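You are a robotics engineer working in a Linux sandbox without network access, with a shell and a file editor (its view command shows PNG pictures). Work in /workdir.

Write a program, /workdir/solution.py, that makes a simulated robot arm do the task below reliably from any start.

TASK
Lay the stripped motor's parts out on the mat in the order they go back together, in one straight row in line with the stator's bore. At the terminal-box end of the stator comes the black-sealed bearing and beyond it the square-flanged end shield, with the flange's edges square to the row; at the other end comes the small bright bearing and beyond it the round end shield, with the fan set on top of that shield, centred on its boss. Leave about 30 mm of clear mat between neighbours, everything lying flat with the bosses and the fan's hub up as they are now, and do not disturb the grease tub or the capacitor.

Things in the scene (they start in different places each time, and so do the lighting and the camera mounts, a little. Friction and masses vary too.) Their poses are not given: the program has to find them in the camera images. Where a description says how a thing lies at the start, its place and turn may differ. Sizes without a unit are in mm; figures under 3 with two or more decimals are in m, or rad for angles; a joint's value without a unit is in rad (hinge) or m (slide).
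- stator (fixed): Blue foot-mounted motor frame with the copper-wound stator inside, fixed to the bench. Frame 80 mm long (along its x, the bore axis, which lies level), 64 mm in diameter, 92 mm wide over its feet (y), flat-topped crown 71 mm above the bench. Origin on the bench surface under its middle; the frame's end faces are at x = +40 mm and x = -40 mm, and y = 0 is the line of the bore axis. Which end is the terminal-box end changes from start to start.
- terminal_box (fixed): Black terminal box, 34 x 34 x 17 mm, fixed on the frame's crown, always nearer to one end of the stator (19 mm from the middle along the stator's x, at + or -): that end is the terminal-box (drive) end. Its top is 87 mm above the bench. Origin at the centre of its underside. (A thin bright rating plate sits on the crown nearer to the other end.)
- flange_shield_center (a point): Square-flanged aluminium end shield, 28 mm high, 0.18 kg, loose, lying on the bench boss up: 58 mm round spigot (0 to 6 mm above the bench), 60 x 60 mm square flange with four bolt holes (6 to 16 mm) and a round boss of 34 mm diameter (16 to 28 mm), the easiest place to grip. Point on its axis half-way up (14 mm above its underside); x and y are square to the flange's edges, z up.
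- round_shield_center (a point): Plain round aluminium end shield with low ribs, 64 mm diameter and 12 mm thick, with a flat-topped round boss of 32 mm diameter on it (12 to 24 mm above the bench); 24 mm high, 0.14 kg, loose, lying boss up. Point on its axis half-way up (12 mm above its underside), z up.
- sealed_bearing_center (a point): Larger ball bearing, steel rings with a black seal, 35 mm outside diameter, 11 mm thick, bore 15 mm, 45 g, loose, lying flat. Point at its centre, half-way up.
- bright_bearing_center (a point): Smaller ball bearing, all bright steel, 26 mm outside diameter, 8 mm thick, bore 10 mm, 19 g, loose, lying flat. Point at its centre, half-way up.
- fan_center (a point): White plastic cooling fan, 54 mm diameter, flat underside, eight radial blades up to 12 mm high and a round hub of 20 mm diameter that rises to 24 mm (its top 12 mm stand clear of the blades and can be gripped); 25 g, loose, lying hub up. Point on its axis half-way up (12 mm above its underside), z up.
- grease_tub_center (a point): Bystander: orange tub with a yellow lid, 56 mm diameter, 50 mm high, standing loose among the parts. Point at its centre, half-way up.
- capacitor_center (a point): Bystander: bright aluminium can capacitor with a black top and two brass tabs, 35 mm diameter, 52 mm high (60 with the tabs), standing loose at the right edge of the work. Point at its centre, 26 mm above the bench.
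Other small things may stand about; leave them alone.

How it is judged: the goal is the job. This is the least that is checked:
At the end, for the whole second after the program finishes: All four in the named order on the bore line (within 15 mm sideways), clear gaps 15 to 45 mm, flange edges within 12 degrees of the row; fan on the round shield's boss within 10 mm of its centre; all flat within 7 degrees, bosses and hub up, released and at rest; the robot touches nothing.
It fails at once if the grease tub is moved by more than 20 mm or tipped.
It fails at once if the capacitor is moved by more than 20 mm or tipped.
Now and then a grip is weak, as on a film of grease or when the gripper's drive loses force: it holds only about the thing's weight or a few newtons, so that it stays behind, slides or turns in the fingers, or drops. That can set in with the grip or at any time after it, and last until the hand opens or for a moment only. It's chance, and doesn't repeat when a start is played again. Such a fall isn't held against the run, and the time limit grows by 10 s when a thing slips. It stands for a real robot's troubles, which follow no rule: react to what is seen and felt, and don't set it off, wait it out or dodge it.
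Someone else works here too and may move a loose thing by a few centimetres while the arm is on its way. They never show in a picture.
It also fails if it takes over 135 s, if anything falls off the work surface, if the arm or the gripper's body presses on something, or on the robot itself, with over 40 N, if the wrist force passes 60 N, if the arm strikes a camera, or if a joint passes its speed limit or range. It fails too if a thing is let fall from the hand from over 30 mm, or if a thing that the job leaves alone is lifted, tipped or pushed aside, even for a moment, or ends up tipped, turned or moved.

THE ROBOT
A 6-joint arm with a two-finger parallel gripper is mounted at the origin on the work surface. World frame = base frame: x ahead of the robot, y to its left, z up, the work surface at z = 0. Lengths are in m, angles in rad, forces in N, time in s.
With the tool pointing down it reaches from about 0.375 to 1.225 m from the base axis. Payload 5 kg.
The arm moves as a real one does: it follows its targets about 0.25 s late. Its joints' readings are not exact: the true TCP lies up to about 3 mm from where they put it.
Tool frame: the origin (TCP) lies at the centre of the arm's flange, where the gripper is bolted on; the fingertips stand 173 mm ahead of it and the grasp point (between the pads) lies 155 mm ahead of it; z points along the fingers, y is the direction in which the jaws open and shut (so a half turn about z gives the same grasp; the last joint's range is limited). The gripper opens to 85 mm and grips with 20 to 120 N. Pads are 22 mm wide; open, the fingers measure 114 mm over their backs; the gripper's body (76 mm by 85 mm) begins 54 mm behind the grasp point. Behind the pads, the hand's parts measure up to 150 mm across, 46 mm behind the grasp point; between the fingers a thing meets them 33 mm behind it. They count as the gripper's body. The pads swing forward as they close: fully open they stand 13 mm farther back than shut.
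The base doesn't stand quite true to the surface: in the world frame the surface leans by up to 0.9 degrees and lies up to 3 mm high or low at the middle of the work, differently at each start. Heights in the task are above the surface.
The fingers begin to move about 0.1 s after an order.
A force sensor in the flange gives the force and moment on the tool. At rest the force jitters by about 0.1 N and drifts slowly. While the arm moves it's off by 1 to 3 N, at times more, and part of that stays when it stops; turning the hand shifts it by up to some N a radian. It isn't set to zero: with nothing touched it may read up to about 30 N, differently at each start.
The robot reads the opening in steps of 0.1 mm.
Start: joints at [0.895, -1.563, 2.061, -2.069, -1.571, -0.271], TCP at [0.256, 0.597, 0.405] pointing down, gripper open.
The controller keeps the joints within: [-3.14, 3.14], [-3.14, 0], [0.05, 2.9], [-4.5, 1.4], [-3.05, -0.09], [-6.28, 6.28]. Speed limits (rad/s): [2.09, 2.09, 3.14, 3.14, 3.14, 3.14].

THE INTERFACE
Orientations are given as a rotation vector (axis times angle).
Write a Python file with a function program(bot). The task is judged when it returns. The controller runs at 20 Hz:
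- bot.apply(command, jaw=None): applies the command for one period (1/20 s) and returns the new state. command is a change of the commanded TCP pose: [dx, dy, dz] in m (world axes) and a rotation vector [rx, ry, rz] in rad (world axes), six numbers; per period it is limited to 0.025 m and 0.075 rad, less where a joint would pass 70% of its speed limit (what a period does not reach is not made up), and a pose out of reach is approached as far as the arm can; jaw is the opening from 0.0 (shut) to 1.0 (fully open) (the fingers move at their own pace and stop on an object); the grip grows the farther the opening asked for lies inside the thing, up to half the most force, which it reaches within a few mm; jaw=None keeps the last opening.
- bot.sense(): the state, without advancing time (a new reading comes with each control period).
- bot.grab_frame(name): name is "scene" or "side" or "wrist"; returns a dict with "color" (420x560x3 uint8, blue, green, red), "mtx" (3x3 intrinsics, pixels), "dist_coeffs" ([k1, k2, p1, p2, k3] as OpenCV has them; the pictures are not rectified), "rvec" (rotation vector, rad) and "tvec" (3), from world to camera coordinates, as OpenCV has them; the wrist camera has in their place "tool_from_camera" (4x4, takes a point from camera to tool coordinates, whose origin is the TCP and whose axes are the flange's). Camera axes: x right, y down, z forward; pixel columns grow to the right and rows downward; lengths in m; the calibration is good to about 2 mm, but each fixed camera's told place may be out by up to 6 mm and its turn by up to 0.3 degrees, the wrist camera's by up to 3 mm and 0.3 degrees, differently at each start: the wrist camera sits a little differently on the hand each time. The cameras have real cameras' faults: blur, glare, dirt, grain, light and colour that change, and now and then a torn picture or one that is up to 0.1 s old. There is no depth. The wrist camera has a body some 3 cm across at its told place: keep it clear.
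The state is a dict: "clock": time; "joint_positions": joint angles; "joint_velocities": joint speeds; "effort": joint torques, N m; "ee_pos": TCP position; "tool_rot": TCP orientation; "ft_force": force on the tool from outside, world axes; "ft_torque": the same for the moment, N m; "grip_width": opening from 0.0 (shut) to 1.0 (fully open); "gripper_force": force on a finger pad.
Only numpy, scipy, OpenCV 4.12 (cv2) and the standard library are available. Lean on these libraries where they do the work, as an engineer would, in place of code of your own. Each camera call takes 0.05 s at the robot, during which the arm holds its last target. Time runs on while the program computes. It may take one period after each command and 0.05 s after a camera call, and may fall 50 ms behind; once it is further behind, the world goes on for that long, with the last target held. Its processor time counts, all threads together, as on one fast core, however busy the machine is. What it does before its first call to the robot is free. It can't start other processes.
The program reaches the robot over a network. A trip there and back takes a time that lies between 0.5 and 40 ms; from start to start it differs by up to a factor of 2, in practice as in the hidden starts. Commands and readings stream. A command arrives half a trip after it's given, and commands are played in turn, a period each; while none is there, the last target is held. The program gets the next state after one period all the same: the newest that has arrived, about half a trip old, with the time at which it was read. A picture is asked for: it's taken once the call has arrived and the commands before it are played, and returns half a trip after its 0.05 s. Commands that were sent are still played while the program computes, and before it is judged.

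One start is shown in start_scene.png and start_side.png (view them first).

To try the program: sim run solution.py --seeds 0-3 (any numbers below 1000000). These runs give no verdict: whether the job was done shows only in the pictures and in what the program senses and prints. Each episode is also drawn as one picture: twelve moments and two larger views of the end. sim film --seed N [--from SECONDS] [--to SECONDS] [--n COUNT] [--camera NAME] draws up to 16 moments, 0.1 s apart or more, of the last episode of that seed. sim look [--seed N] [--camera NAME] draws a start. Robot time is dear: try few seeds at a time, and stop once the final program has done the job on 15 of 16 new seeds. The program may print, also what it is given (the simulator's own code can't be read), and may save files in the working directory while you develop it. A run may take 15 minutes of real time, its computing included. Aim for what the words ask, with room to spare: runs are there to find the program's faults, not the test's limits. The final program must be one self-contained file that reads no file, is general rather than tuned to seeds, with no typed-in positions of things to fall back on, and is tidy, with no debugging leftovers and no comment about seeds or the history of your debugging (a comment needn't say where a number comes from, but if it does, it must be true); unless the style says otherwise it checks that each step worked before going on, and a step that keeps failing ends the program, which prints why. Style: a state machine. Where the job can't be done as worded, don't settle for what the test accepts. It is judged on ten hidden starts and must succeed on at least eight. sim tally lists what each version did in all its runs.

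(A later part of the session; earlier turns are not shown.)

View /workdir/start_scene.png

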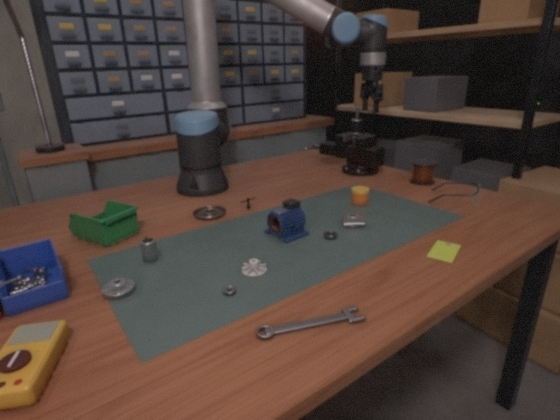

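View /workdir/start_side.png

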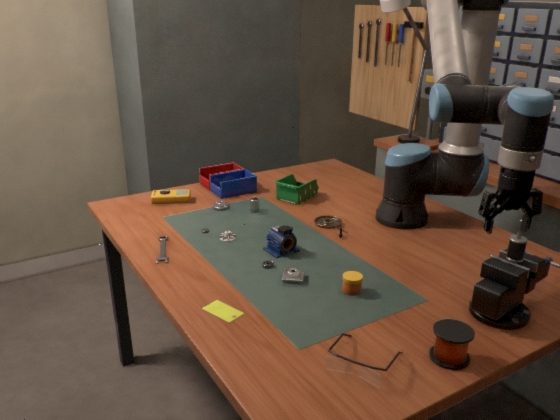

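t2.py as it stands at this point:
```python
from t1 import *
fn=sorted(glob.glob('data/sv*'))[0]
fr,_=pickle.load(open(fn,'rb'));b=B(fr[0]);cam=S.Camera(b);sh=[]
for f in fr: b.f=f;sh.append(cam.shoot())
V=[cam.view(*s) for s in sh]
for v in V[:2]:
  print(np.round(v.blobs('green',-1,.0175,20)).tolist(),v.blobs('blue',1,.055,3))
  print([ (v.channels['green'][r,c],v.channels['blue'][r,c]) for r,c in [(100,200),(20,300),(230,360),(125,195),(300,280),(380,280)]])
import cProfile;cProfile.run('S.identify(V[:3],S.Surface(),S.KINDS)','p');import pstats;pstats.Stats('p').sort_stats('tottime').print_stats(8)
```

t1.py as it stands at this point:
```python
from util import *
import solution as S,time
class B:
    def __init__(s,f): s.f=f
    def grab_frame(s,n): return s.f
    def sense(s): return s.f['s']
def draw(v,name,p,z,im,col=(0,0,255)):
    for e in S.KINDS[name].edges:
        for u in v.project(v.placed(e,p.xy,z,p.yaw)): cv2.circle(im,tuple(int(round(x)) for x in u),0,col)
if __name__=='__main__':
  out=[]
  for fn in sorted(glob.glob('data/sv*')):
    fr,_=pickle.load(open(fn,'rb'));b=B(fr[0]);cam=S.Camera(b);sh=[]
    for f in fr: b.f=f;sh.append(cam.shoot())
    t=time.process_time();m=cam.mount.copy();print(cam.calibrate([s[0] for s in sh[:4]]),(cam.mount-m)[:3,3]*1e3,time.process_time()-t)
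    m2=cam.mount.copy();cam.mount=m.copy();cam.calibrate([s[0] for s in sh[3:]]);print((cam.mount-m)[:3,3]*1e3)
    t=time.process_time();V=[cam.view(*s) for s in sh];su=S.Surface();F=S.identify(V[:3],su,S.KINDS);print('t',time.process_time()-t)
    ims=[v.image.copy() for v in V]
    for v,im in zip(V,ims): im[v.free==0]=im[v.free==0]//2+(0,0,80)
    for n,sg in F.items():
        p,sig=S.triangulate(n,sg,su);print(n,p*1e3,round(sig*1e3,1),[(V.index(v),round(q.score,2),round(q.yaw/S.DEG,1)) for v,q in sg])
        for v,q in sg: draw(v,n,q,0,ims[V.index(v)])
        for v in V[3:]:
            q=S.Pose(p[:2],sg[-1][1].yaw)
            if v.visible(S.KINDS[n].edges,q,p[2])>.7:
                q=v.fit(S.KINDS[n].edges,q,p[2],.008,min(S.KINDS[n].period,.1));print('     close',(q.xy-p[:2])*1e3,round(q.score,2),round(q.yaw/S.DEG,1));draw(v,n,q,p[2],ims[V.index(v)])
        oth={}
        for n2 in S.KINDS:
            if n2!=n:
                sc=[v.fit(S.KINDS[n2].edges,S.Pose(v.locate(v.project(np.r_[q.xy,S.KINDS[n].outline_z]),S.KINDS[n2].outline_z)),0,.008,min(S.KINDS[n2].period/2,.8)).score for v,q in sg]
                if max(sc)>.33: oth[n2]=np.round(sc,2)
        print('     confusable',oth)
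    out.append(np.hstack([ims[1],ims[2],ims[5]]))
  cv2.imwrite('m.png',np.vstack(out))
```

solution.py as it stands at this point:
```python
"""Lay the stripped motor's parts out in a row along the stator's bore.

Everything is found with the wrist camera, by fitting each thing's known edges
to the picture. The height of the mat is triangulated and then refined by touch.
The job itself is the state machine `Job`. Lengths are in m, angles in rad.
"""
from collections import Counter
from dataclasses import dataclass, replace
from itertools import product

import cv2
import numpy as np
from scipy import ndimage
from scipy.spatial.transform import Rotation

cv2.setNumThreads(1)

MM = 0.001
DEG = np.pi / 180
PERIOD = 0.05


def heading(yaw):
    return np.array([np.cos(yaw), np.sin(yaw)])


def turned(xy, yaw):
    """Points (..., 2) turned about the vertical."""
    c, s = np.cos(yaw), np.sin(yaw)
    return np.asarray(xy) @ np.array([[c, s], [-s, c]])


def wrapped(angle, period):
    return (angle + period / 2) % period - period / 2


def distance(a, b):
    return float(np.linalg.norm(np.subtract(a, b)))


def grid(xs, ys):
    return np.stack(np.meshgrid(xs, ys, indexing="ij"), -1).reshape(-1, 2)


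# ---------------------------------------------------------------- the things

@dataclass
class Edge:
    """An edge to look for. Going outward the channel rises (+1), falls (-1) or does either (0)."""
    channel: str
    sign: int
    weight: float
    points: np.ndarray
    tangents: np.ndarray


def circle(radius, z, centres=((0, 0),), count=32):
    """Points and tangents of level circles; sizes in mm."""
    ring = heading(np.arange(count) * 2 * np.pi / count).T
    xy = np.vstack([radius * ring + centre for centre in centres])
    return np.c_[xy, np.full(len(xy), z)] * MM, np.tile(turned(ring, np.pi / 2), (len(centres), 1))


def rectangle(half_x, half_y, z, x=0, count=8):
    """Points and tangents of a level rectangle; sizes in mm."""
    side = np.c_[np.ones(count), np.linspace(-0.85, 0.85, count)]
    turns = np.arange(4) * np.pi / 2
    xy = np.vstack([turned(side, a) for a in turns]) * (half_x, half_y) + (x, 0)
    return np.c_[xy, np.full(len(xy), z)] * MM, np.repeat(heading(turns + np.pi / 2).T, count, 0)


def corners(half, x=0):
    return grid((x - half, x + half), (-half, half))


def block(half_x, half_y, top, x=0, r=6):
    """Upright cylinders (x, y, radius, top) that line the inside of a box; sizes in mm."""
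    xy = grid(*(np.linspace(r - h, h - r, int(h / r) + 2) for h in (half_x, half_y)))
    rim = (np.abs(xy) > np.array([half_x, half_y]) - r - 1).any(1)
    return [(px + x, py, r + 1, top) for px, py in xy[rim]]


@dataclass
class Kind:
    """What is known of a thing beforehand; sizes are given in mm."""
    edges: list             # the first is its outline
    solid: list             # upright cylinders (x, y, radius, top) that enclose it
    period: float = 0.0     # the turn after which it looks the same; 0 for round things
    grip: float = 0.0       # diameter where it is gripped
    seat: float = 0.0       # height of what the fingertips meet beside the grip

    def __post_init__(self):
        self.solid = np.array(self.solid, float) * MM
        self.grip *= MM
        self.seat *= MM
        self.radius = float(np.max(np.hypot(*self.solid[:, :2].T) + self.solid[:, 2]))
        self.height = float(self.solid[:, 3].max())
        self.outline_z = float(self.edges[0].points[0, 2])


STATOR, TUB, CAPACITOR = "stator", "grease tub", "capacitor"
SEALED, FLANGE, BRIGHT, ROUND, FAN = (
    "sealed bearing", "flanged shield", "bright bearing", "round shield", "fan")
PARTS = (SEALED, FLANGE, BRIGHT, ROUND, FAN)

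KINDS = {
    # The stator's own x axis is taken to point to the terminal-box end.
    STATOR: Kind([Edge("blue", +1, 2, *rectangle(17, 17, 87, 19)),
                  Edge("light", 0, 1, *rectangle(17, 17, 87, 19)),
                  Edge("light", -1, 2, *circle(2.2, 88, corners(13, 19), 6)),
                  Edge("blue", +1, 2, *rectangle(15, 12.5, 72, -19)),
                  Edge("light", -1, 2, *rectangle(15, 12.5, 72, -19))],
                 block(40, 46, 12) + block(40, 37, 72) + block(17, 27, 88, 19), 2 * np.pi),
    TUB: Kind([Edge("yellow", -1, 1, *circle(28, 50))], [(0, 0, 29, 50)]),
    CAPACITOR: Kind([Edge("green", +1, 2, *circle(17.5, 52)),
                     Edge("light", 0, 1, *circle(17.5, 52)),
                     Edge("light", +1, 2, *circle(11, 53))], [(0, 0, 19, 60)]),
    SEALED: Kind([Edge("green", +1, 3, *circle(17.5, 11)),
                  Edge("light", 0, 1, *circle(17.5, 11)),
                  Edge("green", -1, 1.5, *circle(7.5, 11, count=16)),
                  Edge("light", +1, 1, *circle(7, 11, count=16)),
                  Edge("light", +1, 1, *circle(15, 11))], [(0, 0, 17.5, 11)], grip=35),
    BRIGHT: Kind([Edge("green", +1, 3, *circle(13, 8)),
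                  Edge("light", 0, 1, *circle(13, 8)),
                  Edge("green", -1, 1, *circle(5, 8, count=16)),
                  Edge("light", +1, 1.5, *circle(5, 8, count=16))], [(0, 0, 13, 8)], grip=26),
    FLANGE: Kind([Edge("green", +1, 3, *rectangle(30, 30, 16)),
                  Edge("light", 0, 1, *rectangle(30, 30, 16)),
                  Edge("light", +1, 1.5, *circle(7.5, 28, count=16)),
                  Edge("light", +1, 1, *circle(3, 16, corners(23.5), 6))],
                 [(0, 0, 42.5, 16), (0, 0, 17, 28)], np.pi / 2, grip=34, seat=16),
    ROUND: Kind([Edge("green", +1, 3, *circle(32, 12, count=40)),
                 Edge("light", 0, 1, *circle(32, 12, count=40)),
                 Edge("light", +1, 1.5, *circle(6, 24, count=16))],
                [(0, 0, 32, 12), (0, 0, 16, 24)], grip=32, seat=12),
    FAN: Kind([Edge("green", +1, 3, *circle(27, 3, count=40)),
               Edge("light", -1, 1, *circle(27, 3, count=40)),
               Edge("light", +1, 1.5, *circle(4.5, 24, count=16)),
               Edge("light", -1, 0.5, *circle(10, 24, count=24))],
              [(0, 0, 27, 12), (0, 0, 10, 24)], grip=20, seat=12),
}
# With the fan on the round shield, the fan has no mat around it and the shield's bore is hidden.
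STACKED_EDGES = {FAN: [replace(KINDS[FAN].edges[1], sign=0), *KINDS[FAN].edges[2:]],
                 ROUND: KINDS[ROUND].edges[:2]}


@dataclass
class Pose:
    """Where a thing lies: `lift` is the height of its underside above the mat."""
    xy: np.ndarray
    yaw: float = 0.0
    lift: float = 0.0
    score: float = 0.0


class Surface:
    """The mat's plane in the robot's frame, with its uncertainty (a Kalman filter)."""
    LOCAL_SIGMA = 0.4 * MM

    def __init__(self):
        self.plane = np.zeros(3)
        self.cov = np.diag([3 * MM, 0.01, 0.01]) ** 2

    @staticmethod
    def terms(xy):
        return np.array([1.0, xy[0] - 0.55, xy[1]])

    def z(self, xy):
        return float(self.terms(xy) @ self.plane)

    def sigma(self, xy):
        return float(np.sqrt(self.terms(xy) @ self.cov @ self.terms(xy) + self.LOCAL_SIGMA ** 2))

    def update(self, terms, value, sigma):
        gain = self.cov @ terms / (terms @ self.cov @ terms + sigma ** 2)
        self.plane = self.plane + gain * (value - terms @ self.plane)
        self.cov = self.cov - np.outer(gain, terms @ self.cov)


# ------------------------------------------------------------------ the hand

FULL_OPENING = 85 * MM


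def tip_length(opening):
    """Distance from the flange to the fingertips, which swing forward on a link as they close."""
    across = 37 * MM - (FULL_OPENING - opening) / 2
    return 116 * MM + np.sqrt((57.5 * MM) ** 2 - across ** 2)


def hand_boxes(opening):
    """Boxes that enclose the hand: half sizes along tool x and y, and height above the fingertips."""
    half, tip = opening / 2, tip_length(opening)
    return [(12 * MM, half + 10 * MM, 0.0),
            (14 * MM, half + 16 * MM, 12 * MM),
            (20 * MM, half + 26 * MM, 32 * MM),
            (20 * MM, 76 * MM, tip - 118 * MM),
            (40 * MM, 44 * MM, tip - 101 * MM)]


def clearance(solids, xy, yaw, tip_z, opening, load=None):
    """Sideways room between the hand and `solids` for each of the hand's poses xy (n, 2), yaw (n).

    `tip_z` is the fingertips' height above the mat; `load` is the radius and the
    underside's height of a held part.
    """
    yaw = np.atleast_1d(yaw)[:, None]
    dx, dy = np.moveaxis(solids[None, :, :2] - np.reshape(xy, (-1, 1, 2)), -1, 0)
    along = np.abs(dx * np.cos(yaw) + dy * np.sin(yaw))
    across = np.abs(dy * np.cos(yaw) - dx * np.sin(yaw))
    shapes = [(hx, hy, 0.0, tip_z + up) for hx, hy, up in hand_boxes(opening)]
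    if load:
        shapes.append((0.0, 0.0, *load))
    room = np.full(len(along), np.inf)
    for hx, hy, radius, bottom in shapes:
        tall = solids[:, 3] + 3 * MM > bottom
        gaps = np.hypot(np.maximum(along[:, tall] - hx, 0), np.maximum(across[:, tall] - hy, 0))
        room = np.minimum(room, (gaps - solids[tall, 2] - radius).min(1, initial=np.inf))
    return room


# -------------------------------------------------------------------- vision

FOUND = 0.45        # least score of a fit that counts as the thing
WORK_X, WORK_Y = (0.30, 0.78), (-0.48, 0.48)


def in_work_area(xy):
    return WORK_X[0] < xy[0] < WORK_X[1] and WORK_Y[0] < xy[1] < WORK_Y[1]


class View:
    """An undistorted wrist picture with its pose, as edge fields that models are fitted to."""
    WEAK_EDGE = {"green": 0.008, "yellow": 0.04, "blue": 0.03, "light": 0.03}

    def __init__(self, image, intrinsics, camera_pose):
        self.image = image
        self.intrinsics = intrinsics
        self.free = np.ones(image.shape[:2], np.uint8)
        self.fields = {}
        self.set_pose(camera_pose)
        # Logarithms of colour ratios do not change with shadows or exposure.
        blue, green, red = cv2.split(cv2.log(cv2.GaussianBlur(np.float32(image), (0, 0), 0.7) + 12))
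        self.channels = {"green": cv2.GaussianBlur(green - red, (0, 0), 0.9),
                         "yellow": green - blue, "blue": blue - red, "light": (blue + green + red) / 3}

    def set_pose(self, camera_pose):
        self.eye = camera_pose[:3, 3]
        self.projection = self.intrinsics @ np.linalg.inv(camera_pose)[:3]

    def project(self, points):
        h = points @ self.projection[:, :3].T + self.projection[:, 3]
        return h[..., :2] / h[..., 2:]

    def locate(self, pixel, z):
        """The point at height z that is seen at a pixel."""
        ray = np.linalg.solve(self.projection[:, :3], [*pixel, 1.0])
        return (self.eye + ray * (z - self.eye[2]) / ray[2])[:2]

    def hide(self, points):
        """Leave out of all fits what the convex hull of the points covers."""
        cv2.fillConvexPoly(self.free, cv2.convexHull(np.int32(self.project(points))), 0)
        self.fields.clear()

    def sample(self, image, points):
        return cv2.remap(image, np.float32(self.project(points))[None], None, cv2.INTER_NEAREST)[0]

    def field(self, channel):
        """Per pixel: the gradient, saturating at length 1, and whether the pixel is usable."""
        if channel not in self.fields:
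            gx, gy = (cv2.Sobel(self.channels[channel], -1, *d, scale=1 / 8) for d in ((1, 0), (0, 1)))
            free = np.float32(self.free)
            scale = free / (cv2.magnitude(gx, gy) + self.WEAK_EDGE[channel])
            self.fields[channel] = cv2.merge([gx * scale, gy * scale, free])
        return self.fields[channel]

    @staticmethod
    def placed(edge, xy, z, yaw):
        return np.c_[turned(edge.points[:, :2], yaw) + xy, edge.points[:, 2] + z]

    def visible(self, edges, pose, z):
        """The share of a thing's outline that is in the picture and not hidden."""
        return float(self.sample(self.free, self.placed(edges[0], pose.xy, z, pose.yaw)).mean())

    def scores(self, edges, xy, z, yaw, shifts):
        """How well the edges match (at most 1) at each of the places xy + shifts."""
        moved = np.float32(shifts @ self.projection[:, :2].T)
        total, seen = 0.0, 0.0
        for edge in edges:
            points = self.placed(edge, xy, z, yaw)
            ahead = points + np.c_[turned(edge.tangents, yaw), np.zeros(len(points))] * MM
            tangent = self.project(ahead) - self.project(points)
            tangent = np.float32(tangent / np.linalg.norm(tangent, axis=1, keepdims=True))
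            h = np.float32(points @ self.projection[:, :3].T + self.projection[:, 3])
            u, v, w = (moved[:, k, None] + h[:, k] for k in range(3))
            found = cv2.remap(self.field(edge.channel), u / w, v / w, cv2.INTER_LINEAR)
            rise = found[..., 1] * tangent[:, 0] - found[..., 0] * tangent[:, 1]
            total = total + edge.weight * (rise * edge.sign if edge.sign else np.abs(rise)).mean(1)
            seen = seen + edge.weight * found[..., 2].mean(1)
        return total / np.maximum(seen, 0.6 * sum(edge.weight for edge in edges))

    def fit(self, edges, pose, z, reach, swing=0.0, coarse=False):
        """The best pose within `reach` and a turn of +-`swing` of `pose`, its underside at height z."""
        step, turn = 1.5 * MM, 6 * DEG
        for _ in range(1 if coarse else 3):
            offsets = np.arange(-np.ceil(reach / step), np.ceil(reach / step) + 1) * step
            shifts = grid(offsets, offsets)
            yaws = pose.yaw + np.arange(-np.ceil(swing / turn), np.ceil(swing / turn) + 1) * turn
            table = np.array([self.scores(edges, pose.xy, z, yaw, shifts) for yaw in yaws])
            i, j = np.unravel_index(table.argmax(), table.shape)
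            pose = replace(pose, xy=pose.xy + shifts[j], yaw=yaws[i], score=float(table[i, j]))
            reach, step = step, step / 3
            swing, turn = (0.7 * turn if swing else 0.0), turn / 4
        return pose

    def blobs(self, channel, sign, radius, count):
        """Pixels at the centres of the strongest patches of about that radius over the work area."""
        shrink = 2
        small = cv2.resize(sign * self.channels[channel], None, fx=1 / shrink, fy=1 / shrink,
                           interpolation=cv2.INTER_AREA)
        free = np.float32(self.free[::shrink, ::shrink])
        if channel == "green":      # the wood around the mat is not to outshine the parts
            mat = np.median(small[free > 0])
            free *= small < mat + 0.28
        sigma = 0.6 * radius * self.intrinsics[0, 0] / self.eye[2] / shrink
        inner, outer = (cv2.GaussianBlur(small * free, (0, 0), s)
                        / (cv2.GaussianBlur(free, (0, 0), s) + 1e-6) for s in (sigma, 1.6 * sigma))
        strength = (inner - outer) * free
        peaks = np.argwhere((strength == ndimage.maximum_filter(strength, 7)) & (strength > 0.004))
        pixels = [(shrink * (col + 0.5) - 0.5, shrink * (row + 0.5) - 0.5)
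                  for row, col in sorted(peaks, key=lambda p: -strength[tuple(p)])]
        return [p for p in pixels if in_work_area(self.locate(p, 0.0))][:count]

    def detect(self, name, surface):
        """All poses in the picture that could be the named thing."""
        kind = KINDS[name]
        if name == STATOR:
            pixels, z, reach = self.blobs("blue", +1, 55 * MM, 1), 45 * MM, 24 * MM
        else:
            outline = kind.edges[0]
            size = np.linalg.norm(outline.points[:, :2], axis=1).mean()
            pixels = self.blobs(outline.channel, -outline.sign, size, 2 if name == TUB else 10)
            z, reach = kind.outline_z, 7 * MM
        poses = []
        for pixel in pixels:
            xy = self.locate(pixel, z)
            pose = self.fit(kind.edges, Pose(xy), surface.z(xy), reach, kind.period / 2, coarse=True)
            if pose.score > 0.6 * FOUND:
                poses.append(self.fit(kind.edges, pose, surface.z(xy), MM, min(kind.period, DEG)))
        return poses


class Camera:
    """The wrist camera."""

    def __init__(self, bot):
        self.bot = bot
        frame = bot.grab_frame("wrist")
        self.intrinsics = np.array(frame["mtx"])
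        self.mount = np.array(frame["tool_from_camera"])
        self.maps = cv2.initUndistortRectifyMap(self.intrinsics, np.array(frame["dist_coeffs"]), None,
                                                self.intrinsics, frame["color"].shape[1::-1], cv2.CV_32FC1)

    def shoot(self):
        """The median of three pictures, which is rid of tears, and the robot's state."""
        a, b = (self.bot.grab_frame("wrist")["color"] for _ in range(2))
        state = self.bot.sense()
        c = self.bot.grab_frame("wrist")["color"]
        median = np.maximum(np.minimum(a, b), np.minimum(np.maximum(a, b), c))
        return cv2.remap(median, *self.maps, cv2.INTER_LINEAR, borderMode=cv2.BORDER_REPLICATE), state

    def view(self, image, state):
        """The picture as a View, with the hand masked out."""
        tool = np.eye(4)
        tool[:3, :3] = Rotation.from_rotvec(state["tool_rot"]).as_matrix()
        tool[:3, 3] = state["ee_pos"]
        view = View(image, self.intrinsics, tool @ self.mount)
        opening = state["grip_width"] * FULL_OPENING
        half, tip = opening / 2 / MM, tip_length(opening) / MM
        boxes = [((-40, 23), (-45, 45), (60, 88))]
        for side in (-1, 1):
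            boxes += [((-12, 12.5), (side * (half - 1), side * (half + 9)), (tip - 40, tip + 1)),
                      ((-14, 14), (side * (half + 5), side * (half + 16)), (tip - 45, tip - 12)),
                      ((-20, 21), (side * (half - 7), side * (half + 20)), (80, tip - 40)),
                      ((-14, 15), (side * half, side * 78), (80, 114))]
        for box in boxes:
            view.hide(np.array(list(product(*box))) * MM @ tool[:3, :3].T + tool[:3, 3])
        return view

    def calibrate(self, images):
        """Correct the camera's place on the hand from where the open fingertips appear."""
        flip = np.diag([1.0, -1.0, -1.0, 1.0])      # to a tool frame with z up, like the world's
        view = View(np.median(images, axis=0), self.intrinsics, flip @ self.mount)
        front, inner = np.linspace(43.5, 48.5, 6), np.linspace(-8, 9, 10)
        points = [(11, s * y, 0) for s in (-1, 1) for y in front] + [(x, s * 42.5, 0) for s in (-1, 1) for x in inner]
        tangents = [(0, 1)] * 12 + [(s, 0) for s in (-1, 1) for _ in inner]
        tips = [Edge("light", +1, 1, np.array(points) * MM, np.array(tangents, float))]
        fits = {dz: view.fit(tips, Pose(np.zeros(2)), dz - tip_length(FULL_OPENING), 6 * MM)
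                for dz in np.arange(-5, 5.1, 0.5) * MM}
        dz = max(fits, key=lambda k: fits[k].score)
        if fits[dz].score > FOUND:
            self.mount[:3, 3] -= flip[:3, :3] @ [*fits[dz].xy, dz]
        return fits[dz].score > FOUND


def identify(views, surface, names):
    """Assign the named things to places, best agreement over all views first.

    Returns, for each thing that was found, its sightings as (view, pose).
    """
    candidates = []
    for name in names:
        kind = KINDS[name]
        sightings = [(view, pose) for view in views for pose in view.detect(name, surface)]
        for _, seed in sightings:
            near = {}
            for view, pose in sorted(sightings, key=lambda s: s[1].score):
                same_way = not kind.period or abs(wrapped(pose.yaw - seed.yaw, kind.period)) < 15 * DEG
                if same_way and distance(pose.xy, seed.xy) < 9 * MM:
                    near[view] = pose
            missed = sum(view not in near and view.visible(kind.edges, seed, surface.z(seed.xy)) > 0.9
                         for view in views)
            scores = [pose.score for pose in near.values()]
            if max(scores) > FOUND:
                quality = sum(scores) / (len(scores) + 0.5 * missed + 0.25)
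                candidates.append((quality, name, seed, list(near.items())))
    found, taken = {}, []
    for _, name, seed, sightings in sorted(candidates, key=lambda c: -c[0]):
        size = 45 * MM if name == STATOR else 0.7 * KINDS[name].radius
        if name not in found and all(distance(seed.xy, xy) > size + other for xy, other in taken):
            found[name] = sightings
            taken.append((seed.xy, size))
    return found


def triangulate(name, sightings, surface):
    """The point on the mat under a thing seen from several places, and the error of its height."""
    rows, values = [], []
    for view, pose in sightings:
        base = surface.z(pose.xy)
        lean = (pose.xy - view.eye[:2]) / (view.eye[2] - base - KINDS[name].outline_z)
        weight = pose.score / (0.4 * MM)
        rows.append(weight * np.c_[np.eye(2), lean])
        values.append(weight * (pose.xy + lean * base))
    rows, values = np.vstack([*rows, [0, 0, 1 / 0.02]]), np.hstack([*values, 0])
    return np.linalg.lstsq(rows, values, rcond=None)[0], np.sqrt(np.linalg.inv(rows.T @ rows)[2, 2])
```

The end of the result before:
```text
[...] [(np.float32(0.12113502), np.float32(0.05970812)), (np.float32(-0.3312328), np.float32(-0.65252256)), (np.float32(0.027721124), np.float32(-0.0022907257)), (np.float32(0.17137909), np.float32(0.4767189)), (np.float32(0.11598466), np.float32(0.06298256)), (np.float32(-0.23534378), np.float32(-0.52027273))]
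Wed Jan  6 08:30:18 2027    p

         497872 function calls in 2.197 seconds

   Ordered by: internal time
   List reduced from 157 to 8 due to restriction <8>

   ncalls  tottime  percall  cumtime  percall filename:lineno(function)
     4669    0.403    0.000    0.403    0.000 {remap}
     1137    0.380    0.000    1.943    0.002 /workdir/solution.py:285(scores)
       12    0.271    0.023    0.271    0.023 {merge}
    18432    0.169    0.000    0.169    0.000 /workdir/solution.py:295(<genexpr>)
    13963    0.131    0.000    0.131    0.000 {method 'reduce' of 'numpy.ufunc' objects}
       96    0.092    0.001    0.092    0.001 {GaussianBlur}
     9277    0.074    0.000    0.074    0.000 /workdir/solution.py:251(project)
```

```bash
cd /workdir; python3 - <<'E'
s=open('solution.py').read()
a=s.index("    def field(self");b=s.index("class Camera:")
s=s[:a]+'''    def field(self, channel):
        """Per pixel: the gradient, of length 1 on the crest of a strong edge, and whether it is usable."""
        if channel not in self.fields:
            gx, gy = (cv2.Sobel(self.channels[channel], -1, *d, scale=1 / 8) for d in ((1, 0), (0, 1)))
            free = np.float32(self.free)
            crest = cv2.dilate(cv2.magnitude(gx, gy), None)
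            scale = free / (crest + self.WEAK_EDGE[channel])
            self.fields[channel] = cv2.merge([gx * scale, gy * scale, free])
        return self.fields[channel]

    def visible(self, edges, pose, z):
        """The share of a thing's outline that is in the picture and not hidden."""
        outline = edges[0].points
        points = np.column_stack([turned(outline[:, :2], pose.yaw) + pose.xy, outline[:, 2] + z])
        return float(self.sample(self.free, points).mean())

    def scores(self, edges, origin, shifts, yaws):
        """How well the edges match (at most 1) at each of the places origin + shifts and each yaw."""
        turns = Rotation.from_euler("z", yaws[:, None]).as_matrix().transpose(0, 2, 1)
        moved = np.float32(shifts @ self.projection[:, :2].T)
        total, seen = 0.0, 0.0
        for edge in edges:
            points = (edge.points @ turns).reshape(-1, 3) + origin
            ahead = points + (edge.tangents @ turns[:, :2]).reshape(-1, 3) * MM
            tangent = self.project(ahead) - self.project(points)
            tx, ty = np.float32(tangent.T / np.hypot(*tangent.T))
            h = np.float32(points @ self.projection[:, :3].T + self.projection[:, 3])
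            u, v, w = (moved[:, k, None] + h[:, k] for k in range(3))
            gx, gy, usable = cv2.split(cv2.remap(self.field(edge.channel), u / w, v / w, cv2.INTER_LINEAR))
            rise = gy * tx - gx * ty
            rise = rise * rise * (rise * edge.sign if edge.sign else np.abs(rise))
            weights = np.full(len(edge.points), edge.weight / len(edge.points), np.float32)
            total = total + rise.reshape(-1, len(weights)) @ weights
            seen = seen + usable.reshape(-1, len(weights)) @ weights
        return (total / np.maximum(seen, 0.6 * sum(edge.weight for edge in edges))).reshape(len(shifts), -1)

    def fit(self, edges, pose, z, reach, swing=0.0, levels=3):
        """The best pose within `reach` and a turn of +-`swing` of `pose`, its underside at height z."""
        step = 1.8 * (self.eye[2] - z - edges[0].points[0, 2]) / self.intrinsics[0, 0]
        turn = step / (22 * MM)
        for _ in range(levels):
            offsets = np.arange(-np.ceil(reach / step), np.ceil(reach / step) + 1) * step
            shifts = grid(offsets, offsets)
            yaws = pose.yaw + np.arange(-np.ceil(swing / turn), np.ceil(swing / turn) + 1) * turn
            table = self.scores(edges, (*pose.xy, z), shifts, yaws)
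            i, j = np.unravel_index(table.argmax(), table.shape)
            pose = replace(pose, xy=pose.xy + shifts[i], yaw=yaws[j], score=float(table[i, j]))
            reach, swing = 0.6 * step, 0.6 * turn * (swing > 0)
            step, turn = step / 3, turn / 3
        return pose

    @cached_property
    def over_mat(self):
        """Mask of the work area's usable pixels, without the bare wood around the mat."""
        rows, cols = np.indices(self.free.shape, np.float32)
        to_ground = np.linalg.inv(self.projection[:, [0, 1, 3]])
        x, y = cv2.split(cv2.perspectiveTransform(cv2.merge([cols, rows]), to_ground))
        area = in_work_area((x, y)) & (self.free > 0)
        green = self.channels["green"]
        wood = np.uint8(green < np.median(green[area][::7]) - 0.27)
        wood = cv2.dilate(cv2.erode(wood, None, iterations=2), None, iterations=6)
        return area & (wood == 0)

    def blobs(self, channel, sign, radius, count):
        """Pixels at the centres of the strongest patches of about that radius on the mat."""
        shrink = 2
        small = sign * self.channels[channel][::shrink, ::shrink]
        mask = np.float32(self.over_mat[::shrink, ::shrink])
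        sigma = 0.65 * radius * self.intrinsics[0, 0] / self.eye[2] / shrink
        inner, outer = (cv2.GaussianBlur(small * mask, (0, 0), s)
                        / (cv2.GaussianBlur(mask, (0, 0), s) + 1e-6) for s in (sigma, 1.6 * sigma))
        strength = (inner - outer) * mask
        peaks = np.argwhere((strength == ndimage.maximum_filter(strength, 9))
                            & (strength > self.FAINT_BLOB[channel]))
        return [shrink * peak[::-1] for peak in sorted(peaks, key=lambda p: -strength[tuple(p)])[:count]]

    def detect(self, name, surface):
        """All poses in the picture that could be the named thing lying on the mat."""
        kind = KINDS[name]
        if name == STATOR:
            pixels, z, reach = self.blobs("blue", +1, 60 * MM, 1), 45 * MM, 24 * MM
        else:
            outline = kind.edges[0]
            size = np.linalg.norm(outline.points[:, :2], axis=1).mean()
            pixels = self.blobs(outline.channel, -outline.sign, size, 2 if name == TUB else 9)
            z, reach = kind.outline_z, 8 * MM
        poses = []
        for pixel in pixels:
            xy = self.locate(pixel, z)
            edges = kind.edges[::3] if kind.period else kind.edges
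            pose = self.fit(edges, Pose(xy), surface.z(xy), reach, kind.period / 2, levels=1)
            if pose.score > 0.5 * FOUND:
                poses.append(self.fit(kind.edges, pose, surface.z(xy), MM, min(kind.period, DEG)))
        return poses


'''+s[b:]
s=s.replace('''WEAK_EDGE = {"green": 0.008, "yellow": 0.04, "blue": 0.03, "light": 0.03}''','''WEAK_EDGE = {"green": 0.002, "yellow": 0.008, "blue": 0.008, "light": 0.008}
    FAINT_BLOB = {"green": 0.005, "yellow": 0.03, "blue": 0.03}''')
s=s.replace('"yellow": green - blue,','"yellow": 2 * green - red - blue,')
s=s.replace("return WORK_X[0] < xy[0] < WORK_X[1] and WORK_Y[0] < xy[1] < WORK_Y[1]","return (WORK_X[0] < xy[0]) & (xy[0] < WORK_X[1]) & (WORK_Y[0] < xy[1]) & (xy[1] < WORK_Y[1])")
s=s.replace("from itertools","from functools import cached_property\nfrom itertools").replace("FOUND = 0.45 ","FOUND = 0.30 ")
open('solution.py','w').write(s)
t=open('t1.py').read()
t=t.replace("v.placed(e,p.xy,z,p.yaw)","np.c_[S.turned(e.points[:,:2],p.yaw)+p.xy,e.points[:,2]+z]").replace(">.33",">.25").replace("round(q.yaw/S.DEG,1)","round(float(q.yaw/S.DEG),1)")
open('t1.py','w').write(t)
E
python3 t1.py
```

```text
True [ 3.5107 -0.5401  2.    ] 0.16154968600000008
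[ 3.2952 -0.538   2.5   ]
t 4.378265089000001
capacitor [ 440.0153 -396.8926   -0.    ] 20.0 [(2, 0.49, 0.0)]
     confusable {'sealed bearing': array([0.26]), 'bright bearing': array([0.26])}
round shield [ 493.0863 -262.5963   -2.6187] 2.4 [(2, 0.37, 0.0), (1, 0.44, 0.0)]
     close [-0.7082  0.    ] 0.38 0.0
     close [ 0.991  -0.4247] 0.48 0.0
     confusable {}
flanged shield [682.5518 -49.5804   0.0574] 1.3 [(0, 0.34, 21.7), (2, 0.39, 19.8), (1, 0.42, 19.8)]
     confusable {'round shield': array([0.35, 0.39, 0.41])}
stator [612.1062  82.806   -1.3118] 2.1 [(0, 0.38, -102.6), (1, 0.38, -102.6)]
     close [-1.6198  0.405 ] 0.37 -99.7
     confusable {}
fan [537.7184 -87.1615  -0.9344] 1.4 [(2, 0.33, 0.0), (1, 0.35, 0.0), (0, 0.37, 0.0)]
     close [ 1.1636 -0.5818] 0.35 0.0
     close [1.5999 0.1454] 0.33 0.0
     confusable {}
grease tub [ 601.3572 -175.0274  -12.1518] 2.6 [(1, 0.32, 0.0), (2, 0.4, 0.0)]
     close [-0.5064 -0.1266] 0.29 0.0
     close [ 0.6326 -0.6326] 0.29 0.0
     confusable {'round shield': array([0.26, 0.36])}
sealed bearing [526.9015 175.3832  -0.    ] 20.0 [(0, 0.42, 0.0)]
     close [-0.8443  0.4222] 0.28 0.0
     close [-0.4222  0.4222] 0.48 0.0
     confusable {'capacitor': array([0.27]), 'bright bearing': array([0.25])}
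True [-0.5465 -0.2732  0.5   ] 0.06334814099999964
[-0.2732 -0.2732  0.5   ]
t 3.2996301039999993
capacitor [ 434.2443 -387.5049    0.    ] 20.0 [(2, 0.65, 0.0)]
     confusable {'bright bearing': array([0.27])}
round shield [ 436.1132 -287.5619   -7.625 ] 1.9 [(1, 0.51, 0.0), (2, 0.53, 0.0)]
     close [0.2907 0.7267] 0.54 0.0
     confusable {'fan': array([0.34, 0.2 ])}
fan [688.436  -21.4573  -3.8517] 1.1 [(2, 0.46, 0.0), (1, 0.46, 0.0), (0, 0.5, 0.0)]
     confusable {}
stator [533.5013  -1.7402  -3.2963] 2.0 [(0, 0.4, 85.1), (1, 0.45, 85.1)]
     close [0.7234 0.1033] 0.44 85.9
     confusable {}
sealed bearing [ 627.5991 -116.0446   -6.0068] 2.4 [(2, 0.39, 0.0), (1, 0.45, 0.0)]
     close [0.     1.1596] 0.53 0.0
     confusable {'capacitor': array([0.28, 0.28]), 'bright bearing': array([0.28, 0.27])}
bright bearing [575.47   -87.3519  -6.246 ] 1.7 [(0, 0.23, 0.0), (2, 0.38, 0.0), (1, 0.48, 0.0)]
     close [0.2933 1.0267] 0.49 0.0
     close [0.5866 0.2933] 0.44 0.0
     confusable {}
flanged shield [534.4269 329.5573   0.    ] 20.0 [(0, 0.4, 37.7)]
     close [-0.1391  0.8348] 0.42 37.7
     confusable {'round shield': array([0.39])}
True [ 1.0325  0.3442 -0.5   ] 0.054993404999999385
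[ 1.1014  0.0688 -0.5   ]
t 3.3472912370000003
grease tub [678.998   48.991   -7.7329] 1.6 [(0, 0.56, 0.0), (1, 0.57, 0.0)]
     confusable {'round shield': array([0.24, 0.37])}
capacitor [ 384.8649 -346.6461   -0.    ] 20.0 [(2, 0.5, 0.0)]
     confusable {}
round shield [623.8599 176.1791  -1.4261] 2.3 [(0, 0.37, 0.0), (1, 0.52, 0.0)]
     close [0.5701 0.8552] 0.54 0.0
     close [1.4253 1.4253] 0.39 0.0
     confusable {}
fan [ 569.9701 -313.4369    0.0296] 2.3 [(1, 0.42, 0.0), (2, 0.46, 0.0)]
     close [0.4398 0.5864] 0.46 0.0
     confusable {}
sealed bearing [555.8284  33.1714  -1.4221] 1.2 [(0, 0.4, 0.0), (1, 0.42, 0.0), (2, 0.42, 0.0)]
     close [-1.1445  0.7153] 0.48 0.0
     close [-0.2861  0.4292] 0.46 0.0
     confusable {'capacitor': array([0.29, 0.29, 0.26]), 'bright bearing': array([0.27, 0.29, 0.31])}
bright bearing [399.543  307.1103   0.    ] 20.0 [(0, 0.47, 0.0)]
     close [1.0072 1.1511] 0.37 0.0
     confusable {}
flanged shield [ 647.8887 -161.4545   -3.2326] 2.5 [(1, 0.38, 25.0), (2, 0.41, 25.0)]
     close [0.1414 0.7072] 0.45 25.0
     close [1.131  0.5655] 0.45 25.0
     confusable {'round shield': array([0.39, 0.42])}
stator [472.1719 112.7064  -1.125 ] 2.1 [(0, 0.36, -101.1), (1, 0.42, -100.6)]
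     close [-0.1027  1.13  ] 0.28 -100.8
     confusable {}
```

```bash
cd /workdir; sed -i '/for v in V\[:2\]/,+2d' t2.py; python3 t2.py | head -20; OPENBLAS_NUM_THREADS=1 python3 t1.py | grep '^t '
cat > t3.py <<'E'
from t1 import *
from dataclasses import replace
for fn in sorted(glob.glob('data/sv*')):
    fr,_=pickle.load(open(fn,'rb'));b=B(fr[0]);cam=S.Camera(b);sh=[]
    for f in fr: b.f=f;sh.append(cam.shoot())
    cam.calibrate([s[0] for s in sh[:4]]);V=[cam.view(*s) for s in sh];su=S.Surface();F=S.identify(V[:3],su,S.KINDS)
    for n,sg in F.items():
        p,sig=S.triangulate(n,sg,su);K=S.KINDS[n]
        for v in V:
            q=S.Pose(p[:2],sg[-1][1].yaw)
            if v.visible(K.edges,q,p[2])>.95:
                q=v.fit(K.edges,q,p[2],.005,min(K.period,.1));o=[]
                for e in K.edges:
                    c=e.points.mean(0)*[1,1,0];r=np.linalg.norm((e.points-c)[:,:2],axis=1).mean()
                    ds=np.arange(-2,2.1,.25)
                    sc=[v.scores([replace(e,points=e.points+np.c_[e.tangents[:,1],-e.tangents[:,0],0*e.tangents[:,0]]*d*1e-3)],(*q.xy,p[2]),np.zeros((1,2)),np.array([q.yaw]))[0,0] for d in ds]
                    o.append(f'{sc[8]:5.2f}({ds[np.argmax(sc)]:+.2f}:{max(sc):.2f})')
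                print(f'{n:15}','hi' if v in V[:3] else 'lo',*o)
E
python3 t3.py | sort -s -k1,1
```

```text
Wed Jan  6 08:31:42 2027    p

         61776 function calls (61768 primitive calls) in 4.198 seconds

   Ordered by: internal time
   List reduced from 209 to 8 due to restriction <8>

   ncalls  tottime  percall  cumtime  percall filename:lineno(function)
     1109    2.166    0.002    2.166    0.002 {split}
     1174    1.192    0.001    1.192    0.001 {remap}
      308    0.400    0.001    3.922    0.013 /workdir/solution.py:286(scores)
       96    0.121    0.001    0.121    0.001 {GaussianBlur}
     4424    0.087    0.000    0.087    0.000 /workdir/solution.py:297(<genexpr>)
      210    0.026    0.000    3.987    0.019 /workdir/solution.py:306(fit)
     2280    0.025    0.000    0.025    0.000 /workdir/solution.py:253(project)
       48    0.018    0.000    0.018    0.000 {built-in method scipy.ndimage._nd_image.min_or_max_filter1d}


t 1.0514967480000001
t 3.613661813
t 2.0447565559999994
bright bearing  hi  0.59(+1.00:0.69)  0.59(-0.25:0.61)  0.20(-1.75:0.40)  0.37(-1.50:0.62)
bright bearing  hi  0.41(+1.50:0.63)  0.54(+0.00:0.54)  0.11(-2.00:0.21)  0.34(-1.50:0.46)
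bright bearing  lo  0.64(+0.50:0.72)  0.57(-0.25:0.57)  0.18(-2.00:0.63)  0.33(-0.75:0.66)
bright bearing  lo  0.57(+0.50:0.73)  0.64(+0.00:0.64)  0.13(-2.00:0.62)  0.27(-1.00:0.67)
bright bearing  hi  0.65(+0.75:0.71)  0.68(+0.00:0.68)  0.00(-2.00:0.09)  0.29(-1.75:0.67)
bright bearing  lo  0.46(+1.00:0.61)  0.53(+0.00:0.53)  0.06(-2.00:0.28)  0.31(-1.25:0.49)
capacitor       hi  0.36(+1.50:0.63)  0.62(+0.25:0.65)  0.59(-0.75:0.70)
fan             hi  0.49(+1.25:0.62)  0.37(+0.50:0.40)  0.14(-2.00:0.44)  0.08(+1.75:0.16)
fan             hi  0.45(+1.50:0.60)  0.29(+0.75:0.41)  0.20(-1.00:0.29)  0.06(+2.00:0.20)
fan             lo  0.44(+0.75:0.55)  0.32(+0.00:0.32)  0.25(-1.50:0.51)  0.16(+1.00:0.22)
fan             hi  0.40(+1.50:0.66)  0.58(+0.25:0.61)  0.50(-0.50:0.58)  0.55(+0.00:0.55)
fan             hi  0.48(+1.25:0.70)  0.57(+0.25:0.59)  0.22(-2.00:0.73)  0.50(-0.25:0.51)
fan             hi  0.47(+1.25:0.61)  0.36(+0.00:0.36)  0.42(-1.50:0.63)  0.51(+0.00:0.51)
fan             hi  0.45(+1.50:0.64)  0.43(+0.50:0.46)  0.35(-1.25:0.64)  0.40(+0.00:0.40)
fan             hi  0.52(+1.25:0.72)  0.58(+0.25:0.58)  0.29(-1.50:0.67)  0.32(+0.25:0.33)
fan             lo  0.45(+0.75:0.67)  0.53(+0.25:0.55)  0.44(-0.75:0.74)  0.43(+0.00:0.43)
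flanged shield  hi  0.51(+1.25:0.72)  0.73(+0.00:0.73)  0.15(-2.00:0.71)  0.26(-1.00:0.39)
flanged shield  hi  0.47(+1.25:0.63)  0.68(+0.00:0.68)  0.15(-2.00:0.70)  0.24(-0.75:0.28)
flanged shield  hi  0.46(+0.75:0.51)  0.43(-1.00:0.62)  0.32(-1.50:0.78)  0.29(-0.75:0.39)
flanged shield  lo  0.52(-0.25:0.53)  0.23(-1.50:0.62)  0.37(-1.00:0.72)  0.36(-0.50:0.42)
flanged shield  hi  0.41(+1.25:0.52)  0.50(-0.75:0.62)  0.30(-1.75:0.62)  0.24(-1.25:0.28)
flanged shield  hi  0.39(+1.50:0.64)  0.67(-0.25:0.68)  0.33(-1.50:0.63)  0.22(-1.75:0.24)
grease tub      hi  0.28(+0.25:0.28)
grease tub      hi  0.33(+0.75:0.39)
grease tub      lo  0.29(+0.00:0.29)
grease tub      lo  0.29(+1.75:0.33)
grease tub      hi  0.49(+0.00:0.49)
grease tub      hi  0.56(+0.25:0.56)
grease tub      hi  0.49(+1.00:0.57)
grease tub      hi  0.55(+0.50:0.57)
round shield    hi  0.45(+1.50:0.64)  0.51(+0.00:0.51)  0.27(-2.00:0.46)
round shield    hi  0.43(+1.25:0.50)  0.36(+0.25:0.37)  0.19(-1.25:0.28)
round shield    lo  0.42(+1.00:0.58)  0.41(+0.50:0.45)  0.26(-1.50:0.39)
round shield    hi  0.50(+1.25:0.66)  0.64(+0.00:0.64)  0.34(-2.00:0.68)
round shield    lo  0.54(+0.75:0.70)  0.69(+0.00:0.69)  0.43(-1.00:0.74)
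round shield    hi  0.38(+1.25:0.52)  0.49(+0.00:0.49)  0.23(-1.75:0.48)
round shield    hi  0.50(+1.25:0.75)  0.73(+0.00:0.73)  0.37(-1.50:0.67)
round shield    lo  0.55(+0.50:0.73)  0.66(-0.25:0.72)  0.42(-0.75:0.72)
round shield    lo  0.31(+1.00:0.52)  0.66(+0.00:0.66)  0.37(-0.50:0.60)
sealed bearing  hi  0.60(+1.00:0.68)  0.34(+0.25:0.35)  0.23(-2.00:0.58)  0.29(-1.00:0.58)  0.38(-0.50:0.51)
sealed bearing  hi  0.39(+1.00:0.44)  0.29(-0.25:0.31)  0.07(-2.00:0.17)  0.22(-1.00:0.30)  0.14(+0.00:0.14)
sealed bearing  lo  0.40(+0.25:0.42)  0.28(-0.25:0.29)  0.15(-2.00:0.35)  0.25(-2.00:0.28)  0.12(-1.75:0.26)
sealed bearing  lo  0.54(+0.75:0.67)  0.54(+0.25:0.62)  0.16(-2.00:0.62)  0.54(-0.50:0.75)  0.64(-0.25:0.68)
sealed bearing  hi  0.67(+0.75:0.74)  0.32(+0.00:0.32)  0.23(-2.00:0.54)  0.32(-0.75:0.61)  0.37(-0.75:0.60)
sealed bearing  hi  0.58(+1.00:0.67)  0.27(-2.00:0.31)  0.13(-2.00:0.28)  0.31(-1.50:0.44)  0.33(-0.25:0.34)
sealed bearing  lo  0.60(+0.50:0.72)  0.63(+0.00:0.63)  0.12(-1.75:0.71)  0.66(-0.25:0.73)  0.69(-0.25:0.69)
sealed bearing  hi  0.61(+0.75:0.70)  0.31(-0.50:0.33)  0.15(-2.00:0.36)  0.30(-1.50:0.45)  0.30(-1.25:0.34)
sealed bearing  hi  0.60(+1.00:0.72)  0.31(+0.00:0.31)  0.21(-2.00:0.48)  0.29(-1.00:0.48)  0.38(-0.50:0.46)
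sealed bearing  hi  0.69(+0.50:0.74)  0.34(+0.00:0.34)  0.11(-2.00:0.35)  0.30(-1.25:0.52)  0.29(-1.25:0.36)
sealed bearing  lo  0.60(+0.75:0.70)  0.50(+0.25:0.50)  0.11(-2.00:0.63)  0.55(-0.50:0.76)  0.61(-0.25:0.66)
sealed bearing  lo  0.49(+0.75:0.65)  0.60(+0.25:0.63)  0.10(-2.00:0.67)  0.52(-0.50:0.76)  0.70(-0.25:0.72)
stator          hi  0.27(+0.50:0.28)  0.33(+0.75:0.35)  0.53(+0.00:0.53)  0.37(+1.00:0.54)  0.36(+1.00:0.50)
stator          hi  0.43(+0.50:0.46)  0.26(+2.00:0.27)  0.48(+0.25:0.49)  0.32(+0.00:0.32)  0.34(+0.50:0.39)
stator          lo  0.33(+0.75:0.38)  0.31(+0.50:0.39)  0.60(+0.00:0.60)  0.31(+0.75:0.46)  0.36(+0.25:0.37)
stator          hi  0.24(+1.00:0.30)  0.48(+0.25:0.48)  0.58(+0.00:0.58)  0.28(+0.75:0.36)  0.41(+0.25:0.43)
stator          hi  0.41(+0.00:0.41)  0.23(+2.00:0.28)  0.58(+0.25:0.59)  0.41(+1.25:0.69)  0.46(+1.00:0.65)
stator          hi  0.29(+1.25:0.30)  0.25(+1.75:0.29)  0.54(+0.25:0.55)  0.39(+0.50:0.43)  0.58(+0.50:0.65)
```

```bash
cd /workdir; python3 - <<'E'
s=open('solution.py').read()
a=s.index("    def field(self");b=s.index("    def visible")
s=s[:a]+'''    def field(self, channel):
        """The channel's gradient, scaled to length 1 on the crest of a strong edge and to 0 where hidden."""
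        if channel not in self.fields:
            gx, gy = (cv2.Sobel(self.channels[channel], -1, *d, scale=1 / 8) for d in ((1, 0), (0, 1)))
            scale = self.free / (cv2.dilate(cv2.magnitude(gx, gy), None) + self.WEAK_EDGE[channel])
            self.fields[channel] = (gx * scale, gy * scale)
        return self.fields[channel]

'''+s[b:]
a=s.index("        total, seen = 0.0, 0.0");b=s.index("    def fit(")
s=s[:a]+'''        total, seen = np.zeros((len(shifts), len(yaws))), np.zeros(len(yaws))
        for edge in edges:
            points = edge.points @ turns + origin
            tangent = self.project(points + edge.tangents @ turns[:, :2] * MM) - self.project(points)
            normal = np.float32(turned(tangent, np.pi / 2) / np.linalg.norm(tangent, axis=-1, keepdims=True))
            h = np.float32(points @ self.projection[:, :3].T + self.projection[:, 3])
            h[..., :2] += self.BLEED[edge.channel] * edge.sign * normal * h[..., 2:]
            seen += edge.weight * self.sample(self.free, points.reshape(-1, 3)).reshape(len(yaws), -1).mean(1)
            for j in range(len(yaws)):
                u, v, w = (moved[:, k, None] + h[j, :, k] for k in range(3))
                u, v = u / w, v / w
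                gx, gy = (cv2.remap(g, u, v, cv2.INTER_LINEAR) for g in self.field(edge.channel))
                rise = gx * normal[j, :, 0] + gy * normal[j, :, 1]
                match = rise * rise * (rise * edge.sign if edge.sign else np.abs(rise))
                total[:, j] += edge.weight / len(edge.points) * match.sum(1)
        return total / np.maximum(seen, 0.6 * sum(edge.weight for edge in edges))

'''+s[b:]
s=s.replace('''    FAINT_BLOB =''','''    BLEED = {"green": 0.8, "yellow": 0.3, "blue": 0.6, "light": -0.9}     # pixels that blur moves an edge uphill
    FAINT_BLOB =''')
s=s.replace('Edge("green", -1, 1.5, *circle(7.5, 11, count=16))','Edge("green", -1, 1, *circle(7, 11, count=16))').replace('''                  Edge("green", -1, 1, *circle(5, 8, count=16)),\n''','''                  Edge("green", -1, 0.5, *circle(4.5, 8, count=16)),\n''')
s=s.replace('Edge("light", +1, 1, *circle(15, 11))','Edge("light", +1, 1, *circle(15.5, 11))').replace('Edge("light", +1, 1, *circle(7, 11, count=16))','Edge("light", +1, 1, *circle(7.3, 11, count=16))')
s=s.replace('Edge("light", -1, 1, *circle(27, 3, count=40))','Edge("light", 0, 1, *circle(27, 3, count=40))').replace('[replace(KINDS[FAN].edges[1], sign=0), *KINDS[FAN].edges[2:]]','KINDS[FAN].edges[1:]').replace('Edge("light", -1, 0.5, *circle(10, 24, count=24))','Edge("light", 0, 0.5, *circle(10, 24, count=24))').replace('Edge("light", -1, 2, *circle(2.2, 88','Edge("light", -1, 2, *circle(1.6, 88')
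open('solution.py','w').write(s)
E
python3 t1.py;python3 t2.py | head -16
```

```text
True [ 3.6743 -0.5443  1.    ] 0.08205565300000006
[ 3.4567 -0.5422  1.5   ]
t 0.806971587
round shield [ 493.1782 -263.3588   -1.6722] 1.6 [(2, 0.58, 0.0), (1, 0.65, 0.0)]
     close [-0.1417 -0.1417] 0.6 0.0
     close [0.8496 0.    ] 0.68 0.0
     confusable {'fan': array([0.18, 0.26])}
flanged shield [682.8326 -49.5142   0.4842] 0.9 [(0, 0.48, 19.8), (2, 0.56, 19.8), (1, 0.63, 19.8)]
     confusable {'round shield': array([0.36, 0.39, 0.37])}
capacitor [ 439.6195 -397.0791   -0.    ] 20.0 [(2, 0.56, 0.0)]
     confusable {'sealed bearing': array([0.3]), 'bright bearing': array([0.29])}
fan [537.9146 -87.9431  -0.1847] 1.2 [(0, 0.38, 0.0), (2, 0.48, 0.0), (1, 0.51, 0.0)]
     close [ 0.4367 -0.2912] 0.51 0.0
     close [ 1.3102 -0.1456] 0.43 0.0
     confusable {}
stator [611.5303  83.3034   0.1928] 1.8 [(1, 0.45, -101.8), (0, 0.48, -100.7)]
     close [0.2019 0.    ] 0.47 -101.5
     confusable {}
sealed bearing [526.2317 175.43     0.    ] 20.0 [(0, 0.6, 0.0)]
     close [-0.9887  1.2712] 0.38 0.0
     close [0.2825 0.1412] 0.64 0.0
     confusable {'bright bearing': array([0.27])}
grease tub [ 601.3446 -175.01    -12.2483] 2.8 [(1, 0.3, 0.0), (2, 0.37, 0.0)]
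     close [-0.5087  0.1272] 0.29 0.0
     close [ 0.5084 -0.1271] 0.29 0.0
     confusable {'round shield': array([0.27, 0.37])}
bright bearing [563.8874 341.4062   0.    ] 20.0 [(1, 0.44, 0.0)]
     close [ 1.5712 -2.1425] 0.55 0.0
     confusable {}
True [-0.2065 -0.3442 -0.5   ] 0.13824561400000013
[-0.1377 -0.2753 -0.5   ]
t 0.9682811339999997
round shield [ 436.069  -287.2711   -5.3262] 1.5 [(1, 0.65, 0.0), (2, 0.67, 0.0)]
     close [1.1573 0.434 ] 0.71 0.0
     confusable {'flanged shield': array([0.26, 0.25]), 'fan': array([0.34, 0.26])}
fan [688.3588 -21.4281  -2.6555] 0.8 [(2, 0.59, 0.0), (0, 0.6, 0.0), (1, 0.61, 0.0)]
     confusable {}
capacitor [ 433.8195 -387.5526   -0.    ] 20.0 [(2, 0.64, 0.0)]
     confusable {'sealed bearing': array([0.3]), 'bright bearing': array([0.27])}
sealed bearing [ 627.4387 -115.576    -4.166 ] 1.8 [(2, 0.53, 0.0), (1, 0.59, 0.0)]
     close [0.289  0.7225] 0.66 0.0
     confusable {'bright bearing': array([0.31, 0.28])}
bright bearing [575.7448 -86.9511  -3.5407] 1.3 [(0, 0.26, 0.0), (2, 0.59, 0.0), (1, 0.66, 0.0)]
     close [0.5831 0.7288] 0.64 0.0
     close [0.4373 1.0203] 0.66 0.0
     confusable {}
flanged shield [533.7592 329.6885   0.    ] 20.0 [(0, 0.55, 37.8)]
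     close [-0.2793  0.9776] 0.5 38.6
     confusable {'round shield': array([0.3])}
stator [533.3967  -1.6928  -3.0522] 1.0 [(0, 0.42, 84.8), (2, 0.45, 84.8), (1, 0.53, 84.8)]
     close [0.415  0.3112] 0.51 85.3
     confusable {}
True [ 1.1792  0.3468 -1.5   ] 0.057858475999999825
[ 1.1792  0.0694 -1.5   ]
t 0.7910832870000002
round shield [624.3534 176.5906  -0.8532] 1.5 [(0, 0.59, 0.0), (1, 0.71, 0.0)]
     close [0.1428 0.571 ] 0.71 0.0
     close [1.5703 1.142 ] 0.59 0.0
     confusable {}
fan [ 570.4607 -313.1084    1.9131] 1.7 [(1, 0.57, 0.0), (2, 0.64, 0.0)]
     close [0.1461 0.2922] 0.64 0.0
     confusable {}
sealed bearing [555.258   33.0014   0.9014] 0.9 [(2, 0.54, 0.0), (0, 0.55, 0.0), (1, 0.59, 0.0)]
     close [-0.1424  0.2847] 0.62 0.0
     close [0.9965 0.9965] 0.63 0.0
     confusable {'capacitor': array([0.26, 0.25, 0.24]), 'bright bearing': array([0.33, 0.29, 0.28])}
flanged shield [ 648.3875 -161.6554   -1.408 ] 1.7 [(1, 0.57, 25.1), (2, 0.59, 25.1)]
     close [-0.282  0.423] 0.49 25.1
     close [0.9866 0.7047] 0.62 25.1
     confusable {'round shield': array([0.37, 0.37])}
bright bearing [398.7766 307.1885  -0.    ] 20.0 [(0, 0.62, 0.0)]
     close [0.2888 0.7221] 0.58 0.0
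     confusable {}
capacitor [ 384.4976 -346.5968   -0.    ] 20.0 [(2, 0.62, 0.0)]
     confusable {'bright bearing': array([0.27])}
grease tub [679.1637  48.9892  -6.7332] 1.7 [(0, 0.51, 0.0), (1, 0.56, 0.0)]
     confusable {'round shield': array([0.27, 0.4 ])}
stator [471.9985 112.8618   0.6806] 2.0 [(0, 0.38, -100.3), (1, 0.44, -99.7)]
     close [0.3069 0.4092] 0.39 -99.7
     confusable {}
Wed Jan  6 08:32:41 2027    p

         119641 function calls (119633 primitive calls) in 0.842 seconds

   Ordered by: internal time
   List reduced from 210 to 8 due to restriction <8>

   ncalls  tottime  percall  cumtime  percall filename:lineno(function)
      329    0.193    0.001    0.592    0.002 /workdir/solution.py:285(scores)
     7151    0.185    0.000    0.185    0.000 {remap}
       96    0.112    0.001    0.112    0.001 {GaussianBlur}
    11764    0.065    0.000    0.065    0.000 /workdir/solution.py:298(<genexpr>)
     3643    0.034    0.000    0.034    0.000 /workdir/solution.py:254(project)
     5445    0.033    0.000    0.033    0.000 {method 'reduce' of 'numpy.ufunc' objects}
      217    0.014    0.000    0.644    0.003 /workdir/solution.py:306(fit)
       48    0.013    0.000    0.013    0.000 {built-in method scipy.ndimage._nd_image.min_or_max_filter1d}
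```

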